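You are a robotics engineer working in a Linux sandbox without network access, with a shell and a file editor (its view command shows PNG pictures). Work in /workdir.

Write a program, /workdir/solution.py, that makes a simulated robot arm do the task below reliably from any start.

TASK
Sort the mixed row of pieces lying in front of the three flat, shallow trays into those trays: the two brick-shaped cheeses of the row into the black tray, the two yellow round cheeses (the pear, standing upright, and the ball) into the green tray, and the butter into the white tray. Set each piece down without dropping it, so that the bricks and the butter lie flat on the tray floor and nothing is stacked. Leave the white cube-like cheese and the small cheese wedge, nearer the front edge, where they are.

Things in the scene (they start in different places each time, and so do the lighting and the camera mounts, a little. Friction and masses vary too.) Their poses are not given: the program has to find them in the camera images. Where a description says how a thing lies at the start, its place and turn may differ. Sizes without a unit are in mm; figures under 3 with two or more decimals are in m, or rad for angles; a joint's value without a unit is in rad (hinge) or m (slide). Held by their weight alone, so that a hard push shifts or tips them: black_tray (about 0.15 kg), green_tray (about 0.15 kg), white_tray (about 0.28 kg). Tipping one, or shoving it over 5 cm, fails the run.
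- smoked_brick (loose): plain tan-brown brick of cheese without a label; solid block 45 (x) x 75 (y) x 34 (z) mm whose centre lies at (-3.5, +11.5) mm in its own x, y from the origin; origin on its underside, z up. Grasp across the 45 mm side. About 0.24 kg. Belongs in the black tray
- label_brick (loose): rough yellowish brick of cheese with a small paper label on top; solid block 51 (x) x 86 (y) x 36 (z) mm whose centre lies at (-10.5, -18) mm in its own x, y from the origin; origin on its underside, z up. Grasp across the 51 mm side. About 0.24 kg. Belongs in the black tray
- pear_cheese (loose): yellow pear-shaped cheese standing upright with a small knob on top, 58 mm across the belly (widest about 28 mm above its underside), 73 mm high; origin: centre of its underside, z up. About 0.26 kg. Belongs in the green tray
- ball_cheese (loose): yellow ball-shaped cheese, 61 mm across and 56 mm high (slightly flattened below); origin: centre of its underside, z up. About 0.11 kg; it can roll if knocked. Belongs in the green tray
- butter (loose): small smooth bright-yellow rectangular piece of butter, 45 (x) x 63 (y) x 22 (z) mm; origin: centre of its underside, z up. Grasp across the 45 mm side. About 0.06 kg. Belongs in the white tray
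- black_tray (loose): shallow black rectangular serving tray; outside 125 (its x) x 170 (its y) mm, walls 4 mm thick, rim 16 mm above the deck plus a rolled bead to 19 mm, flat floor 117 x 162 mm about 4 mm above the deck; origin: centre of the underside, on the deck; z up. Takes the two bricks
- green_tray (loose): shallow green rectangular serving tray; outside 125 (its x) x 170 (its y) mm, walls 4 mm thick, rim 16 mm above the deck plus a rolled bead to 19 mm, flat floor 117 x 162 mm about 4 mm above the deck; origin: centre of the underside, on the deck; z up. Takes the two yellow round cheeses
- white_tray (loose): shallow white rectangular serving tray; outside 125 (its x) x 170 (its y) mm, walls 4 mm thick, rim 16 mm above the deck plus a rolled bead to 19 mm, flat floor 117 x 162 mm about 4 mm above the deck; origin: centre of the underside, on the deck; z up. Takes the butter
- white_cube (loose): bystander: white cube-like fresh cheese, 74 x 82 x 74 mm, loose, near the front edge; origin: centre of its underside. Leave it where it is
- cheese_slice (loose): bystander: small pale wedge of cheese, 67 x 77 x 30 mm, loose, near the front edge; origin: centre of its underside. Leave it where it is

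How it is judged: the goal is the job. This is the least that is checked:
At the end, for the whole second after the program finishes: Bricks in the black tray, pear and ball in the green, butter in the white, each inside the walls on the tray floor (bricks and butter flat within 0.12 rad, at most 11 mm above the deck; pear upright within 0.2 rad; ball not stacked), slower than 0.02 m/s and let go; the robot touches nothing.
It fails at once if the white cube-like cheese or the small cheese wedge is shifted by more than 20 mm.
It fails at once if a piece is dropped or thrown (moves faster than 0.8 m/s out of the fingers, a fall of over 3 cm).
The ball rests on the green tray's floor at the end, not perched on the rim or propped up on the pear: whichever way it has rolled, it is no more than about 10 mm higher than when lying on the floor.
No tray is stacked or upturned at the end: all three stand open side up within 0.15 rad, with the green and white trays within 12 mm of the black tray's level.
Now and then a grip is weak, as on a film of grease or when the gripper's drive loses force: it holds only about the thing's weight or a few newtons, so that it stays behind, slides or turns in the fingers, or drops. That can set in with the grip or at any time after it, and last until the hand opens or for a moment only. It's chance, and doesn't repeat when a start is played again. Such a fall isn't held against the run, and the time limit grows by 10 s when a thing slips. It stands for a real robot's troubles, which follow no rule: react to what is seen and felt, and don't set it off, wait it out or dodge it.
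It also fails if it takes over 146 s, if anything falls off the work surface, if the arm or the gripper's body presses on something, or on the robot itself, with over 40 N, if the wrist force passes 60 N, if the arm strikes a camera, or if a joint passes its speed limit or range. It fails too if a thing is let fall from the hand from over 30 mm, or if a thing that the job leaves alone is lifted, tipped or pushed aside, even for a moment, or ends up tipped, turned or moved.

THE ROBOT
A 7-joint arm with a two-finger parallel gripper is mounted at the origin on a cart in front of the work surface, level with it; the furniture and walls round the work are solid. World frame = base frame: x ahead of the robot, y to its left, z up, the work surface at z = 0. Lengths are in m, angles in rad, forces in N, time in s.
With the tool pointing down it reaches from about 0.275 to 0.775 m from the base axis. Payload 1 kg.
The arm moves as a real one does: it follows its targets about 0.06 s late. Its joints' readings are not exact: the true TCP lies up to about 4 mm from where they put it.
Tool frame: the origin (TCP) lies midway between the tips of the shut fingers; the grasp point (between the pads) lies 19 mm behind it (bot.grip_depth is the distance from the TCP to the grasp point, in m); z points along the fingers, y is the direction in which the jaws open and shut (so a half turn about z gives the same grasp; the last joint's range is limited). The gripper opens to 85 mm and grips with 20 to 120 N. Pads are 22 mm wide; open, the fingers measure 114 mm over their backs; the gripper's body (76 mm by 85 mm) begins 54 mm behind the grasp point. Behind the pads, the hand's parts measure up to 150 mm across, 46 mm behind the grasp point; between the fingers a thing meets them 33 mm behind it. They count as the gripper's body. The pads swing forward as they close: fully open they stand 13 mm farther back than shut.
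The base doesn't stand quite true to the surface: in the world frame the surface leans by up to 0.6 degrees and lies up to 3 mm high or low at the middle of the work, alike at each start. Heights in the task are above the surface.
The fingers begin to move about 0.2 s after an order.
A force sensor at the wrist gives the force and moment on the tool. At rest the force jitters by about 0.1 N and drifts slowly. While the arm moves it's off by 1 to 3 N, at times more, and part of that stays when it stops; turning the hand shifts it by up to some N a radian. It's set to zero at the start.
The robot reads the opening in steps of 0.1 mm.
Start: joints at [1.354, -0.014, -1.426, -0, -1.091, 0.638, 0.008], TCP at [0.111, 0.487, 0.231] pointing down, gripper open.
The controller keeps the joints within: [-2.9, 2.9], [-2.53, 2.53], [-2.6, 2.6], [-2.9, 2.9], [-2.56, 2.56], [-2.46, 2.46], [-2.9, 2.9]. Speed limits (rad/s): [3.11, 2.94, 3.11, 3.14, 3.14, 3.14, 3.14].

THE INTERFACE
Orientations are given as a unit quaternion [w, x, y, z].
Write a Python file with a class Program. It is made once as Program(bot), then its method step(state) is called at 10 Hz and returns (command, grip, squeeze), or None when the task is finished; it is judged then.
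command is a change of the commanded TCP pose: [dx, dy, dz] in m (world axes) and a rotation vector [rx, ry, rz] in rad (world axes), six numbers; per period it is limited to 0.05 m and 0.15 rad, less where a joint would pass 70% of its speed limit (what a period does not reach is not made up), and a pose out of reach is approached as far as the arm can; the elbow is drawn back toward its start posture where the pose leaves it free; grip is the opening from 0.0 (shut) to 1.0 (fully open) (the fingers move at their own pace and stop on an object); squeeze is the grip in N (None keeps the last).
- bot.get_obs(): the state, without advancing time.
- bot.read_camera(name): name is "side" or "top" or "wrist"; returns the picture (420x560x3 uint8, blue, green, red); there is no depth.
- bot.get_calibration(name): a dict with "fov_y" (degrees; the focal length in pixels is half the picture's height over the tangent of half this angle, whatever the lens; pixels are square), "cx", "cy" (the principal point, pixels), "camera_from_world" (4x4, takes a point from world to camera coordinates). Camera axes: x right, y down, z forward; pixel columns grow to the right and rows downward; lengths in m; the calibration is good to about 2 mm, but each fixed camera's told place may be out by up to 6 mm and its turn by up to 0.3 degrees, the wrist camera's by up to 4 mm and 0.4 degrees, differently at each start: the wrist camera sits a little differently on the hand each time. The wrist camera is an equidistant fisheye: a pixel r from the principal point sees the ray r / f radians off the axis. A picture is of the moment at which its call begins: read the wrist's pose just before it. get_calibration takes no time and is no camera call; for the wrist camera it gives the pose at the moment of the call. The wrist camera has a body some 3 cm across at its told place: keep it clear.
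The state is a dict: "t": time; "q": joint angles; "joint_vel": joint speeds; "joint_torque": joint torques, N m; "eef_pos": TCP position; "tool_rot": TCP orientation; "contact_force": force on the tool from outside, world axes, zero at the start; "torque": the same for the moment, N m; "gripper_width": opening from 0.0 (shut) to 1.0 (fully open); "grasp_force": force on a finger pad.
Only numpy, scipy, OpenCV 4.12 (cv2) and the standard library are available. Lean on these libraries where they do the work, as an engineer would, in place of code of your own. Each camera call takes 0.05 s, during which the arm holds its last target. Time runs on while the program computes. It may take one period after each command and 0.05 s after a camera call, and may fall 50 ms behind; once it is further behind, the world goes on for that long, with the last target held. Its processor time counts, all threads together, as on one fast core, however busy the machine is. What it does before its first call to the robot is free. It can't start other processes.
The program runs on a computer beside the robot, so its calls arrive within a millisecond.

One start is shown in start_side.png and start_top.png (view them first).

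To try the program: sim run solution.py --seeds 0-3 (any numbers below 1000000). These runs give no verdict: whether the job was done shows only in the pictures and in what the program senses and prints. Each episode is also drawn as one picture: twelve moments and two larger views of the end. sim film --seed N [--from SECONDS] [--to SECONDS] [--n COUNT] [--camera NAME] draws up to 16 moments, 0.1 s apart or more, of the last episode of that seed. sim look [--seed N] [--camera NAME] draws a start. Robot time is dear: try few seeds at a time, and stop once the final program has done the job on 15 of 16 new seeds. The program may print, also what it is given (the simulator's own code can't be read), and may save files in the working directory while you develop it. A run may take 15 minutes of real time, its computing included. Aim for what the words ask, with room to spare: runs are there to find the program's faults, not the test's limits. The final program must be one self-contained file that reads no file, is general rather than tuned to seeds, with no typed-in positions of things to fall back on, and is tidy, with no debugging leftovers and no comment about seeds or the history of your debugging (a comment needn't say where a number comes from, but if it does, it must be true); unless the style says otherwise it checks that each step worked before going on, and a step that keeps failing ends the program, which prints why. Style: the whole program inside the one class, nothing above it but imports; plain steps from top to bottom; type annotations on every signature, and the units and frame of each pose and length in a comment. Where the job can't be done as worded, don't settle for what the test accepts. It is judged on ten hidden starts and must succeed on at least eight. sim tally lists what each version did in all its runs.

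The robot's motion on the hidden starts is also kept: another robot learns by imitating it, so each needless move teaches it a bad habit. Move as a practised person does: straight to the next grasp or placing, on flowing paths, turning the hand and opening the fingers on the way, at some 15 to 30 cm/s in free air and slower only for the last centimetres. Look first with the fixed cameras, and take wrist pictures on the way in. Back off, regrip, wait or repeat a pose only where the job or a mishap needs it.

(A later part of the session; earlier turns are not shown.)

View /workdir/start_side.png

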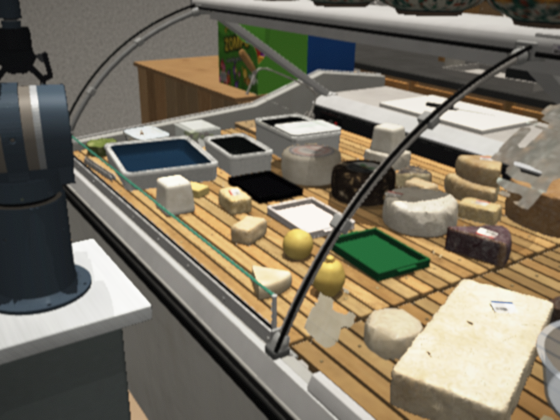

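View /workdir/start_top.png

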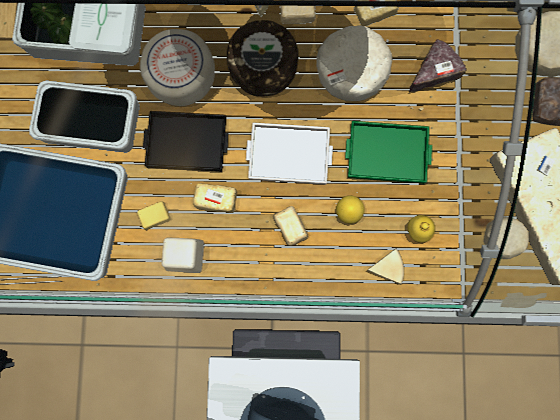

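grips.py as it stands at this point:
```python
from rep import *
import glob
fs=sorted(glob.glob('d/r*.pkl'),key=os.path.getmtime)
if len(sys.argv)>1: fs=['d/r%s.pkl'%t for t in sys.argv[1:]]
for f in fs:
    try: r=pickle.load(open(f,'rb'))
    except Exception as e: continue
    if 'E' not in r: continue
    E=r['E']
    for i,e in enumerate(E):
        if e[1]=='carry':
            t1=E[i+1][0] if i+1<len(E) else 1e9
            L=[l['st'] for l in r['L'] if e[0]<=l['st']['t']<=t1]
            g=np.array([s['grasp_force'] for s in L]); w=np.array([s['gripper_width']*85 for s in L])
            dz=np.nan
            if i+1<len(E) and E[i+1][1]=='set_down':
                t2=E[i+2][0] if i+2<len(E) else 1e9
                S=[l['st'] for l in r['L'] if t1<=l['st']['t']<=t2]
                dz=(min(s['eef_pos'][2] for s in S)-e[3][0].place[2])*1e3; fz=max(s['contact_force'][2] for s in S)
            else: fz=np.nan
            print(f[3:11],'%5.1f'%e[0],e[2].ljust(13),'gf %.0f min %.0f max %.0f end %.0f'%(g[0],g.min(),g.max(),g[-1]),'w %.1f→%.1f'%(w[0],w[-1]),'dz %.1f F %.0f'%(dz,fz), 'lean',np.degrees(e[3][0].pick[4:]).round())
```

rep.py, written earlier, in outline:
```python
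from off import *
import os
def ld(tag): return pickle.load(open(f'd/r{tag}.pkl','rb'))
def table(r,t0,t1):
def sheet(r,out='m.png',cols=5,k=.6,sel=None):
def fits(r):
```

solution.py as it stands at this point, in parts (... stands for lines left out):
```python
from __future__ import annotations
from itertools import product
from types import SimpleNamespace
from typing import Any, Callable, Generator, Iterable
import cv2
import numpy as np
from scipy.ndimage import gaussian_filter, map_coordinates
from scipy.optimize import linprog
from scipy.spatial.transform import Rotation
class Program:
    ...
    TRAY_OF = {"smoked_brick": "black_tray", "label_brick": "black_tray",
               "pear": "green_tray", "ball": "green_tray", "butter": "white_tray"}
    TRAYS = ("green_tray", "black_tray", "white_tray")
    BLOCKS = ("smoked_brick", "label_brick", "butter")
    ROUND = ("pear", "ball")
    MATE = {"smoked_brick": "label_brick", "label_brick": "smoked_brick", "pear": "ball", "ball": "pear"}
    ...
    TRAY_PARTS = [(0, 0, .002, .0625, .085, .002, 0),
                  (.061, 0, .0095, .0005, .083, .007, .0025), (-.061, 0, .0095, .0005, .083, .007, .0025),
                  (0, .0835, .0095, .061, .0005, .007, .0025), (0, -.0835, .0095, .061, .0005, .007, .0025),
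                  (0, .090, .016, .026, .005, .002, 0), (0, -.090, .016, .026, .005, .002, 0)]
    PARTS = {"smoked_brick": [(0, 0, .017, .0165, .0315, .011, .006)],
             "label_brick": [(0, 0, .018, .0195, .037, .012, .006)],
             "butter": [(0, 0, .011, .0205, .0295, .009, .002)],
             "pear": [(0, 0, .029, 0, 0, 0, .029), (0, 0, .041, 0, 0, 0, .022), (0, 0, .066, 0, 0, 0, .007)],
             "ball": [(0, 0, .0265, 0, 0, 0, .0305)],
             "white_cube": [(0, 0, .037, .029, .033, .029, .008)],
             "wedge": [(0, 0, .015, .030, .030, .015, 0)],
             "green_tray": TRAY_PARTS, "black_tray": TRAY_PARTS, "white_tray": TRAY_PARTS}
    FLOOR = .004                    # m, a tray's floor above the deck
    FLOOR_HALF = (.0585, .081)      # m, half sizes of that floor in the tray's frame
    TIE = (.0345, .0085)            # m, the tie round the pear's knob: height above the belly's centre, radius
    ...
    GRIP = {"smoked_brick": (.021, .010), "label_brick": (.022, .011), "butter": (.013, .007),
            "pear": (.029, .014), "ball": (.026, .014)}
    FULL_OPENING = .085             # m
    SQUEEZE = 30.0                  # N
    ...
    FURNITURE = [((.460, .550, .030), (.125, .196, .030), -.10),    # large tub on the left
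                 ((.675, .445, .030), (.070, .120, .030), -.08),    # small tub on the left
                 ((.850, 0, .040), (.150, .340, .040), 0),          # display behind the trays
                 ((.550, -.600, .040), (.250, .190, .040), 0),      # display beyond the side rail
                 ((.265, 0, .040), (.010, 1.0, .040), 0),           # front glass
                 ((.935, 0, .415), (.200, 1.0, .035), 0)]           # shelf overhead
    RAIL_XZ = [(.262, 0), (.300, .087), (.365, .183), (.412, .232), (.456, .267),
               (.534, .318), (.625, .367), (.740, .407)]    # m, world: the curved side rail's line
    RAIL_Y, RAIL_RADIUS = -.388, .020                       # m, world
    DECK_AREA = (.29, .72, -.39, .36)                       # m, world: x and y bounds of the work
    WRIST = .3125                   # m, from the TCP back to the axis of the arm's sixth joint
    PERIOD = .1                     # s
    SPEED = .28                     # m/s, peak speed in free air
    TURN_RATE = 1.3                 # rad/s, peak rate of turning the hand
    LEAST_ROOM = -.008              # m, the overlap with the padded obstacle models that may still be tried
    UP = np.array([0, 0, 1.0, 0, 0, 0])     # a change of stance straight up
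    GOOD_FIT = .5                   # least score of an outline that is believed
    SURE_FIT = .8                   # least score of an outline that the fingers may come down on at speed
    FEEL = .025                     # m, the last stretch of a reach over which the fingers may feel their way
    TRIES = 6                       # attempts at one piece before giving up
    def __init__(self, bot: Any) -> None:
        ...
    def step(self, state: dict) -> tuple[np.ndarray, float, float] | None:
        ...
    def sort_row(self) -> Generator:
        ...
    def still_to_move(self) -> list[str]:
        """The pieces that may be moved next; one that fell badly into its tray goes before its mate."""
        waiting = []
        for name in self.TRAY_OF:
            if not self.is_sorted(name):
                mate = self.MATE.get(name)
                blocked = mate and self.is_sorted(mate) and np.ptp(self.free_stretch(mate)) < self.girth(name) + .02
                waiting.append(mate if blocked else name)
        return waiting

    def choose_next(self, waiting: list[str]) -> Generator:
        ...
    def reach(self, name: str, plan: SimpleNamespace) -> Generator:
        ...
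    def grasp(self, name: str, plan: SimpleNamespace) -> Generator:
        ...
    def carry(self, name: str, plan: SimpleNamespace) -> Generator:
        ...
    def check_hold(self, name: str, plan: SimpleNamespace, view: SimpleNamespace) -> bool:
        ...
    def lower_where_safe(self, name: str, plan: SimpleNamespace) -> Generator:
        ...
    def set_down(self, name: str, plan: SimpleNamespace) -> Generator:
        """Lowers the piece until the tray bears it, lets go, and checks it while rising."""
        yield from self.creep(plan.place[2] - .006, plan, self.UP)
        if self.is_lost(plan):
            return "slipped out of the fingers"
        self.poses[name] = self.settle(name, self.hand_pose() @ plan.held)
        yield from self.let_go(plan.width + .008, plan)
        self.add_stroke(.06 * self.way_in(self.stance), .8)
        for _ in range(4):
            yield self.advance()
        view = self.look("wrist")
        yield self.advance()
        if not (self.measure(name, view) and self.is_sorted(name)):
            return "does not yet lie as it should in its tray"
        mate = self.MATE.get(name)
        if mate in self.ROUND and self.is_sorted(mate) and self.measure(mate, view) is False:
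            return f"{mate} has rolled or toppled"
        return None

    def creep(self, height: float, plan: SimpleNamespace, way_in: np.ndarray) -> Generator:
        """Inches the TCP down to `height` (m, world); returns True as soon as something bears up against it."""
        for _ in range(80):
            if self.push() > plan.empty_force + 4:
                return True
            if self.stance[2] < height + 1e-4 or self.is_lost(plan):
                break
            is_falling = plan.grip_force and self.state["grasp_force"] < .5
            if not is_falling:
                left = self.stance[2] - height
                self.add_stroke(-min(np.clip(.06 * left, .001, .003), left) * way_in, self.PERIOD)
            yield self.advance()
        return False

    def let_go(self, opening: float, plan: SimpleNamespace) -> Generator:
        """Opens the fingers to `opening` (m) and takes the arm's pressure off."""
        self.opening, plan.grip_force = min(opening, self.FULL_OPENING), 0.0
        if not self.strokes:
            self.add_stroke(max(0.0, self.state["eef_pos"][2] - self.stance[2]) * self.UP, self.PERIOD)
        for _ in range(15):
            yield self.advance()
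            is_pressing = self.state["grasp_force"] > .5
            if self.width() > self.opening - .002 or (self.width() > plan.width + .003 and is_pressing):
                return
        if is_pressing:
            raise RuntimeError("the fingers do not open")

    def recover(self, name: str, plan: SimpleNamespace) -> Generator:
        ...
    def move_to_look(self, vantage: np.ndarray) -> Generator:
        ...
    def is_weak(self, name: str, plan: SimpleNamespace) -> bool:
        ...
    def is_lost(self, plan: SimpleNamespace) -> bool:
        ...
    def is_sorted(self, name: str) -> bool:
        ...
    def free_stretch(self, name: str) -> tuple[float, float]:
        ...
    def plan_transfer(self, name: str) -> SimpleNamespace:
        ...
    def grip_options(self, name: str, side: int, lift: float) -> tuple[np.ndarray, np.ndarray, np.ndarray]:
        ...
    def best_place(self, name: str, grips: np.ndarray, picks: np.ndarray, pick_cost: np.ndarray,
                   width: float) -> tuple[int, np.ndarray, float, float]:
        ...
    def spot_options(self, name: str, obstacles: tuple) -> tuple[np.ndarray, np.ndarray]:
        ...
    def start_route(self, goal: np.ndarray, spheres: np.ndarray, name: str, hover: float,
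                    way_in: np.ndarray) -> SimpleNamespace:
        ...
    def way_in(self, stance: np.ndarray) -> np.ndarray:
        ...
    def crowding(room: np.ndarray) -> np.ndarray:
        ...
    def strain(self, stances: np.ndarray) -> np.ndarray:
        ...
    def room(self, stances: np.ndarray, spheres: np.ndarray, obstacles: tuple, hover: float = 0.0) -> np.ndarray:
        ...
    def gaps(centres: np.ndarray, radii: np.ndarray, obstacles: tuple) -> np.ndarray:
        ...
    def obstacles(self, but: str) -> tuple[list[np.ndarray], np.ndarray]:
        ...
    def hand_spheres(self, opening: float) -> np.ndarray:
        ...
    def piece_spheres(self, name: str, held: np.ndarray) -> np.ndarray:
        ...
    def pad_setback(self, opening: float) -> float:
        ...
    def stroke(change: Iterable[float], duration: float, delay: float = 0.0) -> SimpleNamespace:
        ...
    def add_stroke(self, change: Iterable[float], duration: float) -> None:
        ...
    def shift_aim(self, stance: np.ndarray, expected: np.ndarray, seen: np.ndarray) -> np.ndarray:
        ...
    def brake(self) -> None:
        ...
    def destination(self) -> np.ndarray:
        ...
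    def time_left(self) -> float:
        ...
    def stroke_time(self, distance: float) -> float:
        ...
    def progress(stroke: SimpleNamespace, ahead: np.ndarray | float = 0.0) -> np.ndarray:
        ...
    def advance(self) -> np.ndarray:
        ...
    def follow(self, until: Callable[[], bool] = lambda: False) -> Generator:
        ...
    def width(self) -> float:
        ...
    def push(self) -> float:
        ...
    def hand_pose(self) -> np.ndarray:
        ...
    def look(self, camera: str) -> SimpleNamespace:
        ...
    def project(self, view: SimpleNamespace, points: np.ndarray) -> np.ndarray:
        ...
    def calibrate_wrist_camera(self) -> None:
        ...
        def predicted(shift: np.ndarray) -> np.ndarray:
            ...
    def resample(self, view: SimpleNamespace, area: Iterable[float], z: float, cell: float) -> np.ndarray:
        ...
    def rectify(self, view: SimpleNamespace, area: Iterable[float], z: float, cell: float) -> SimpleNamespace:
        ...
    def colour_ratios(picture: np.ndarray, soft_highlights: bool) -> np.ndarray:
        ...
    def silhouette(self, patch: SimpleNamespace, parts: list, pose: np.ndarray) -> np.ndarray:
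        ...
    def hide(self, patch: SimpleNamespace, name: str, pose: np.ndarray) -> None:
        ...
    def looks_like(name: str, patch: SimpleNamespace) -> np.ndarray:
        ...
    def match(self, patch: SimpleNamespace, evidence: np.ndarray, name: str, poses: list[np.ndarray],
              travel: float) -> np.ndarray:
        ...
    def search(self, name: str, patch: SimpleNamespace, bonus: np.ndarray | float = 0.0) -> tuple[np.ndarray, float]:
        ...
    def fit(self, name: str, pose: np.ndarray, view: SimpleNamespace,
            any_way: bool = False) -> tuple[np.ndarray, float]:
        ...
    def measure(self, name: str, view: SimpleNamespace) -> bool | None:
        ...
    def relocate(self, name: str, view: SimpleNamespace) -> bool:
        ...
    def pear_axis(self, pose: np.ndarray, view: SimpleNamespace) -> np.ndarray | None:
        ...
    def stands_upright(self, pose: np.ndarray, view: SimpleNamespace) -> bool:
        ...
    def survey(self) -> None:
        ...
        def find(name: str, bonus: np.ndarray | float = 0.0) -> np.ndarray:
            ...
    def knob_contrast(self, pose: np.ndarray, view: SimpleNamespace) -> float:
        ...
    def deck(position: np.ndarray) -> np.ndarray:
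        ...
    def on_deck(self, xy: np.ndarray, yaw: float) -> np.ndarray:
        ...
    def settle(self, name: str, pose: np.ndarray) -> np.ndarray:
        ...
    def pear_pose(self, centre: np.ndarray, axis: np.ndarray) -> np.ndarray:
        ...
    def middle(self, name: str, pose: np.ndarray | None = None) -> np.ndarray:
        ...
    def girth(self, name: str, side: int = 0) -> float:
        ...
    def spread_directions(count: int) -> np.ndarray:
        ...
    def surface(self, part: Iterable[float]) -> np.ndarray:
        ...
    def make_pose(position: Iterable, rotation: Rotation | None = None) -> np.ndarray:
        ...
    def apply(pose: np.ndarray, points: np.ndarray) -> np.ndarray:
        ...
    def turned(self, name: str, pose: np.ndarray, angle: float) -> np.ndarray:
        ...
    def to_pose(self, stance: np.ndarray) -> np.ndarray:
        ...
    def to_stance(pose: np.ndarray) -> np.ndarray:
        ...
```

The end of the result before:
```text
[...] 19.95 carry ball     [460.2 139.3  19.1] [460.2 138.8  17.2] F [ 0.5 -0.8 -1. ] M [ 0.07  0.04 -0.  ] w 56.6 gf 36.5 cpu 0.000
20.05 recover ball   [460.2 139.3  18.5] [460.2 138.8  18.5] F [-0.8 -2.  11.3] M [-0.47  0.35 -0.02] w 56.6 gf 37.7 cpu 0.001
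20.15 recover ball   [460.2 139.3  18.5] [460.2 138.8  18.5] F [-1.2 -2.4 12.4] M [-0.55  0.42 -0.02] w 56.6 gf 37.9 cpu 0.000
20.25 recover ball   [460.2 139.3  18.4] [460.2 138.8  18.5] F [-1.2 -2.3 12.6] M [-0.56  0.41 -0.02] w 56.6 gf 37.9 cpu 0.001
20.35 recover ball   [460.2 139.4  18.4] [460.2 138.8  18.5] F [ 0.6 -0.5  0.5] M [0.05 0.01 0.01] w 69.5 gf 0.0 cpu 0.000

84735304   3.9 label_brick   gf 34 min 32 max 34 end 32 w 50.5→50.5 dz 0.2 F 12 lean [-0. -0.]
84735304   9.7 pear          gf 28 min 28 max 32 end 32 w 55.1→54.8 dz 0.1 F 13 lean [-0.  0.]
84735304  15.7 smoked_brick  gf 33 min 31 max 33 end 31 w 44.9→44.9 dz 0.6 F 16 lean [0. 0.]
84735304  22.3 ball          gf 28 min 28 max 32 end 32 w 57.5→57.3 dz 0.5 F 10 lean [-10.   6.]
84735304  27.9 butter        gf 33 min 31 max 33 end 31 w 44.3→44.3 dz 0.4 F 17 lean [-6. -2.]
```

```bash
cd /workdir && export OMP_NUM_THREADS=1 && cmp solution.py v5.py && python3 - <<'E'
s=open('solution.py').read()
def rep(a,b):
    global s
    assert s.count(a)==1,a
    s=s.replace(a,b)
a=s.index('        """Inches the TCP down'); b=s.index('    def let_go(')
s=s[:a]+'''        """Inches the TCP down to `height` (m, world); returns True as soon as something bears up against it.

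        The arm is stiff, so the command is kept from running far ahead of it.
        """
        for _ in range(200):
            if self.push() > plan.empty_force + 4:
                return True
            left, lead = self.stance[2] - height, self.state["eef_pos"][2] - self.stance[2]     # m
            if left < 1e-4 or self.is_lost(plan):
                return False
            is_falling = plan.grip_force and self.state["grasp_force"] < .5
            if not is_falling:
                step = np.clip(.004 - lead, .0003, max(.06 * left, .001))       # m per period
                self.add_stroke(-min(step, left) * way_in, self.PERIOD)
            yield self.advance()
        raise RuntimeError("the hand does not get down to its goal")

'''+s[b:]
rep('''        mate = self.MATE.get(name)
        if mate in self.ROUND and self.is_sorted(mate) and self.measure(mate, view) is False:
            return f"{mate} has rolled or toppled"
''','''        mate = self.MATE.get(name)
        if mate in self.ROUND and self.is_sorted(mate):
            pose, score = self.fit(mate, self.poses[mate], view)
            if score < self.GOOD_FIT or np.linalg.norm(self.middle(mate, pose) - self.middle(mate)) > .015:
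                return f"{mate} has rolled or toppled"
''')
open('solution.py','w').write(s)
E
cat > slide.txt <<'E'
B2=Program
class Program(B2):
    def step(s,st):
        if not hasattr(s,'todo'): s.todo={'label_brick':0,'smoked_brick':1,'butter':0,'ball':0}; s.k=0
        r=super().step(st)
        if r is None: return r
        s.k=s.k+1 if s.ph.startswith('carry') else 0
        n=s.ph.split()[-1] if s.ph else ''
        if s.k and s.todo.get(n)==s.k-1:
            del s.todo[n]; print('%.1f forced slide'%st['t'],n); return r[0],(s.E[-1][3][0].width+.002)/.085,r[2]
        return r
E
cat solution.py wrap.txt slide.txt > dev.py; sim run dev.py --seeds 207 | grep -v drawn | tee o.txt; T=$(grep -o 'tag [0-9]*' o.txt | cut -c5-); python3 grips.py $T; python3 -c "
from rep import *
r=ld('$T')
F=[np.linalg.norm(l['st']['contact_force']) for l in r['L']]; i=np.argmax(F); t=r['L'][i]['st']['t']; table(r,t-1.5,t+.5)
for e in r['E']:
    if e[1]=='recover' and 'brick' in e[2]: print(); table(r,e[0]-1.6,e[0]+.3)
" | cut -c1-140
```

```text
seed 207: ran (45.52 s, 0.52 s of it while the program computed)
  peaks (forces smoothed over 0.04 s; joint_speed as a share of its limit): {'wrist_N': 23.75, 'joint_speed': 0.51}
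  printed:
    tag 75672820
    9.8 forced slide smoked_brick
    10.2 s, smoked_brick: slipped out of the fingers
    18.9 forced slide ball
    20.6 s, ball: put down as the grip went weak
    27.3 forced slide butter
    28.8 s, butter: put down as the grip went weak
    37.5 forced slide label_brick
    39.1 s, label_brick: put down as the grip went weak
    All five pieces are in their trays after 44.1 s
1 run
75672820   4.1 pear          gf 28 min 28 max 33 end 33 w 56.0→55.7 dz -0.3 F 10 lean [-0. -0.]
75672820   9.7 smoked_brick  gf 32 min 0 max 32 end 0 w 45.2→34.0 dz nan F nan lean [-0. -0.]
75672820  12.3 smoked_brick  gf 30 min 30 max 31 end 31 w 45.3→45.3 dz -0.3 F 12 lean [17. -7.]
75672820  18.9 ball          gf 28 min 0 max 33 end 33 w 58.5→57.6 dz nan F nan lean [-0.  0.]
75672820  22.1 ball          gf 28 min 28 max 32 end 32 w 58.5→58.3 dz -0.8 F 13 lean [-0.  0.]
75672820  27.3 butter        gf 29 min 0 max 31 end 31 w 45.3→43.0 dz nan F nan lean [-0.  0.]
75672820  30.3 butter        gf 34 min 31 max 34 end 31 w 44.3→44.3 dz 0.0 F 17 lean [-0.  0.]
75672820  37.5 label_brick   gf 32 min 0 max 37 end 37 w 50.6→49.8 dz nan F nan lean [-18.   3.]
75672820  40.6 label_brick   gf 31 min 31 max 31 end 31 w 50.6→50.6 dz 0.1 F 11 lean [-18.   2.]
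17.32 reach ball     [ 508.1 -168.9  103.6] [ 483.2 -151.2   98.2] F [-0.5  0.3 -0.6] M [-0.01  0.1   0.01] w 81.0 gf 0.0 cpu 0.000
17.42 reach ball     [ 494.2 -157.6  103.6] [ 471.9 -142.3   94.1] F [-0.4 -0.3 -1.4] M [-0.    0.07  0.01] w 81.0 gf 0.0 cpu 0.010
17.57 reach ball     [ 482.8 -147.9  102.3] [ 464.2 -135.7   86.4] F [ 0.4 -0.   0.5] M [-0.04 -0.01  0.01] w 81.0 gf 0.0 cpu 0.026
17.67 reach ball     [ 473.1 -140.5   96.8] [ 460.9 -132.    75.9] F [ 0.3 -0.5  0.2] M [-0.    0.03  0.01] w 81.0 gf 0.0 cpu 0.000
17.77 reach ball     [ 466.4 -134.2   89.2] [ 460.8 -131.4   63.6] F [-0.3 -0.4 -0.7] M [0.01 0.01 0.01] w 81.0 gf 0.0 cpu 0.000
17.87 reach ball     [ 463.6 -131.5   79.4] [ 460.8 -131.4   50.6] F [-0.7  0.1  1. ] M [0.02 0.03 0.01] w 81.0 gf 0.0 cpu 0.000
17.97 reach ball     [ 464.  -131.7   64.3] [ 460.8 -131.4   37.9] F [-0.5  0.5 -0. ] M [-0.01 -0.    0.01] w 81.0 gf 0.0 cpu 0.000
18.07 reach ball     [ 461.9 -131.1   47.6] [ 460.8 -131.4   26.4] F [-0.8  0.1  0.3] M [-0.    0.01  0.01] w 81.0 gf 0.0 cpu 0.000
18.17 reach ball     [ 460.6 -130.7   33.1] [ 460.8 -131.4   17.1] F [-1.  -0.3 -0.2] M [-0.    0.01  0.01] w 81.0 gf 0.0 cpu 0.000
18.27 reach ball     [ 460.4 -130.7   22. ] [ 460.8 -131.4   11.1] F [-0.5  0.2 -0.1] M [-0.    0.01  0.01] w 81.0 gf 0.0 cpu 0.000
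18.37 grasp ball     [ 460.4 -130.7   14. ] [ 460.8 -131.4    9.2] F [-0.6 -0.  -0.6] M [-0.01  0.01  0.01] w 81.0 gf 0.0 cpu 0.001
18.47 grasp ball     [ 460.3 -130.6    9.7] [ 460.8 -131.4    9.2] F [-0.7 -0.  -0.2] M [-0.    0.01  0.01] w 81.0 gf 0.0 cpu 0.000
18.57 grasp ball     [ 460.7 -130.7    9.1] [ 460.8 -131.4    9.2] F [-0.6 -0.1 -0.1] M [-0.01 -0.    0.01] w 81.0 gf 0.0 cpu 0.000
18.67 grasp ball     [ 460.8 -130.7    9.1] [ 460.8 -131.4    9.2] F [-0.6 -0.  -0.1] M [0.   0.01 0.01] w 68.6 gf 0.0 cpu 0.000
18.77 grasp ball     [ 461.  -130.9    9.3] [ 460.8 -131.4    9.2] F [-1.3  2.7 25.8] M [ 0.32  0.3  -0.  ] w 58.5 gf 28.6 cpu 0.000
18.87 carry ball     [ 461.  -130.9    9.3] [ 460.8 -131.4   13. ] F [-2.3  2.3 23.7] M [ 0.33  0.49 -0.  ] w 58.5 gf 28.4 cpu 0.007
18.97 carry ball     [ 461.  -130.9    9.4] [ 460.8 -131.4   22.5] F [-2.6  1.9 15.5] M [ 0.25  0.5  -0.  ] w 58.5 gf 28.6 cpu 0.000
19.07 carry ball     [ 459.4 -130.5   11.6] [ 461.2 -131.2   34.2] F [-0.7 -0.4 -2.5] M [-0.01 -0.01  0.01] w 58.3 gf 32.4 cpu 0.000
19.17 carry ball     [ 456.9 -129.8   21.5] [ 461.2 -131.2   34.2] F [-0.5 -0.1 -1.5] M [ 0.01  0.04 -0.  ] w 60.6 gf 0.0 cpu 0.006
19.27 carry ball     [ 462.2 -131.2   34.2] [ 461.2 -131.2   32.7] F [ 0.6 -0.   0.6] M [-0.03 -0.1   0.01] w 57.6 gf 32.2 cpu 0.000

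8.62 reach smoked_b [475.  113.1  81.4] [468.  118.3  59.2] F [0.1 0.8 0.5] M [0.   0.03 0.  ] w 65.0 gf 0.0 cpu 0.001
8.72 reach smoked_b [468.4 118.3  71.1] [468.  118.3  47. ] F [-0.9 -0.5  0.3] M [0.01 0.07 0.  ] w 65.0 gf 0.0 cpu 0.000
8.82 reach smoked_b [470.7 120.1  60.5] [468.  118.3  35.2] F [-0.5  0.2  0.7] M [-0.   -0.02  0.01] w 65.0 gf 0.0 cpu 0.000
8.92 reach smoked_b [470.2 119.9  46. ] [468.  118.3  24.9] F [-0.2 -0.1  0.4] M [-0.01 -0.   -0.  ] w 65.0 gf 0.0 cpu 0.000
9.02 reach smoked_b [468.3 119.4  31.8] [468.  118.3  17. ] F [-0.2 -0.3 -0.1] M [-0.01  0.01  0.  ] w 65.0 gf 0.0 cpu 0.000
9.12 reach smoked_b [467.3 119.2  21.2] [468.  118.3  12.7] F [-0.2 -0.3 -0.2] M [-0.01  0.01  0.  ] w 65.0 gf 0.0 cpu 0.000
9.22 grasp smoked_b [467.2 119.1  14.6] [468.  118.3  12.1] F [-0.5  0.2 -0.4] M [-0.01  0.01  0.  ] w 65.0 gf 0.0 cpu 0.000
9.32 grasp smoked_b [467.3 119.2  12.1] [468.  118.3  12.1] F [-0.2 -0.2  0. ] M [-0.01  0.01  0.  ] w 65.0 gf 0.0 cpu 0.000
9.42 grasp smoked_b [467.7 119.   12.1] [468.  118.3  12.1] F [ 0.  -0.3 -0.2] M [-0.01 -0.   -0.  ] w 65.0 gf 0.0 cpu 0.000
9.52 grasp smoked_b [467.9 118.9  12.2] [468.  118.3  12.1] F [-0.   0.2  0.1] M [-0.  0. -0.] w 52.0 gf 0.0 cpu 0.001
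9.62 grasp smoked_b [468.2 118.8  12.3] [468.  118.3  12.1] F [-3.3  0.2 18.2] M [0.09 0.61 0.03] w 45.2 gf 32.0 cpu 0.000
9.72 carry smoked_b [468.2 118.8  12.3] [468.  118.3  16. ] F [-3.2  0.3 17.8] M [0.09 0.61 0.02] w 45.2 gf 32.0 cpu 0.004
9.82 carry smoked_b [468.2 118.8  12.4] [468.  118.3  25.4] F [-2.1  0.6  6.8] M [0.11 0.43 0.01] w 45.2 gf 30.9 cpu 0.001
9.92 carry smoked_b [466.3 118.3  14.6] [468.1 118.   37. ] F [ 0.3  0.3 -3.4] M [ 0.   -0.03  0.  ] w 45.2 gf 30.7 cpu 0.001
10.02 carry smoked_b [463.6 117.5  24.6] [469.5 113.8  47.5] F [-0.8 -0.7 -4. ] M [-0.01  0.05  0.01] w 45.2 gf 30.7 cpu 0.000
10.12 carry smoked_b [467.7 116.8  40.1] [470.8 109.9  47.5] F [0.3 0.3 0.3] M [ 0.02 -0.02  0.  ] w 47.2 gf 0.0 cpu 0.000
10.22 recover smoked [472.9 113.3  50.6] [472.  106.3  47.5] F [0.1 0.2 0.8] M [ 0.01 -0.05 -0.  ] w 34.0 gf 0.0 cpu 0.000
10.32 recover smoked [474.1 108.8  51.1] [472.6 104.7  47.5] F [-0.5 -0.1 -0.1] M [-0.01  0.   -0.  ] w 30.9 gf 0.0 cpu 0.002
10.42 recover smoked [474.6 105.7  51.1] [472.6 104.7  47.5] F [-0.   0.  -0.1] M [-0.01 -0.   -0.01] w 30.9 gf 0.0 cpu 0.000
10.52 recover smoked [474.3 104.8  50.5] [472.6 104.7  47.5] F [-0.1  0.1  0.1] M [0.   0.01 0.  ] w 44.2 gf 0.0 cpu 0.000

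37.47 carry label_br [ 461.5 -272.8   12.7] [ 461.6 -272.5   16.8] F [-0.4  3.5 11.3] M [ 0.14  0.28 -0.04] w 50.6 gf 32.2 cpu 0.017
37.57 carry label_br [ 461.5 -272.8   12.7] [ 461.6 -272.5   26.9] F [-0.5  2.1  5.1] M [ 0.25  0.16 -0.02] w 50.6 gf 31.6 cpu 0.000
37.67 carry label_br [ 459.6 -272.7   15.5] [ 461.6 -272.5   40.4] F [-0.1  0.6 -4. ] M [ 0.36 -0.07  0.  ] w 50.6 gf 31.4 cpu 0.000
37.77 carry label_br [ 457.  -273.    27.2] [ 461.6 -272.5   40.4] F [-1.3  1.  -0.4] M [ 0.21  0.02 -0.01] w 52.6 gf 0.0 cpu 0.011
37.87 carry label_br [ 462.1 -273.7   41.4] [ 461.6 -272.5   38.8] F [ 0.8 -0.2 -1.1] M [ 0.25 -0.18  0.05] w 49.7 gf 35.2 cpu 0.000
37.97 carry label_br [ 463.7 -273.9   43.3] [ 461.6 -272.5   38.5] F [-0.3  0.1 -2.2] M [ 0.31 -0.06  0.02] w 49.7 gf 35.2 cpu 0.001
38.07 carry label_br [ 463.7 -273.7   43.2] [ 461.6 -272.5   38.2] F [-0.9  0.2 -2.4] M [ 0.34 -0.   -0.01] w 49.7 gf 35.2 cpu 0.000
38.17 carry label_br [ 463.5 -273.5   42.6] [ 461.6 -272.5   37.9] F [-0.6 -0.  -2.3] M [ 0.33 -0.02 -0.  ] w 49.7 gf 35.2 cpu 0.001
38.27 carry label_br [ 462.9 -273.3   41.3] [ 461.6 -272.5   37.3] F [-0.1  0.1 -2.1] M [ 0.32 -0.03  0.01] w 49.7 gf 35.2 cpu 0.000
38.37 carry label_br [ 461.9 -272.9   39.6] [ 461.6 -272.5   35.9] F [-0.4  0.1 -2.3] M [ 0.32 -0.03  0.  ] w 49.7 gf 35.2 cpu 0.000
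38.47 carry label_br [ 461.4 -272.5   37.9] [ 461.6 -272.5   34.5] F [-0.2  0.1 -2.4] M [ 0.32 -0.04  0.01] w 49.7 gf 35.2 cpu 0.000
38.57 carry label_br [ 460.9 -272.1   35.9] [ 461.6 -272.5   33.2] F [-0.4 -0.  -2.4] M [ 0.33 -0.04 -0.  ] w 49.7 gf 35.2 cpu 0.000
38.67 carry label_br [ 460.9 -271.9   34.2] [ 461.6 -272.5   32. ] F [-0.9  0.3 -2.5] M [ 0.32 -0.04  0.01] w 49.7 gf 35.2 cpu 0.000
38.77 carry label_br [ 461.2 -271.8   32.8] [ 461.6 -272.5   30.8] F [-0.2  0.2 -2.1] M [ 0.32 -0.04 -0.  ] w 49.7 gf 35.2 cpu 0.000
38.87 carry label_br [ 461.4 -271.8   31.6] [ 461.6 -272.5   29.7] F [-0.7  0.3 -2.1] M [ 0.32 -0.04  0.01] w 49.7 gf 35.2 cpu 0.000
38.97 carry label_br [ 461.6 -271.7   30.5] [ 461.6 -272.5   28.7] F [-0.7  0.3 -2.4] M [ 0.32 -0.03  0.  ] w 49.7 gf 35.2 cpu 0.000
39.07 recover label_ [ 461.6 -271.6   29.7] [ 461.6 -272.5   29.7] F [-3.2  3.2 13.6] M [-0.04  0.45 -0.14] w 49.8 gf 36.7 cpu 0.000
39.17 recover label_ [ 461.6 -271.6   29.7] [ 461.6 -272.5   29.7] F [-3.5  3.3 14. ] M [-0.05  0.55 -0.14] w 49.8 gf 36.8 cpu 0.000
39.27 recover label_ [ 461.6 -271.6   29.7] [ 461.6 -272.5   29.7] F [-3.8  3.4 13.9] M [-0.04  0.55 -0.15] w 49.8 gf 36.8 cpu 0.001
```

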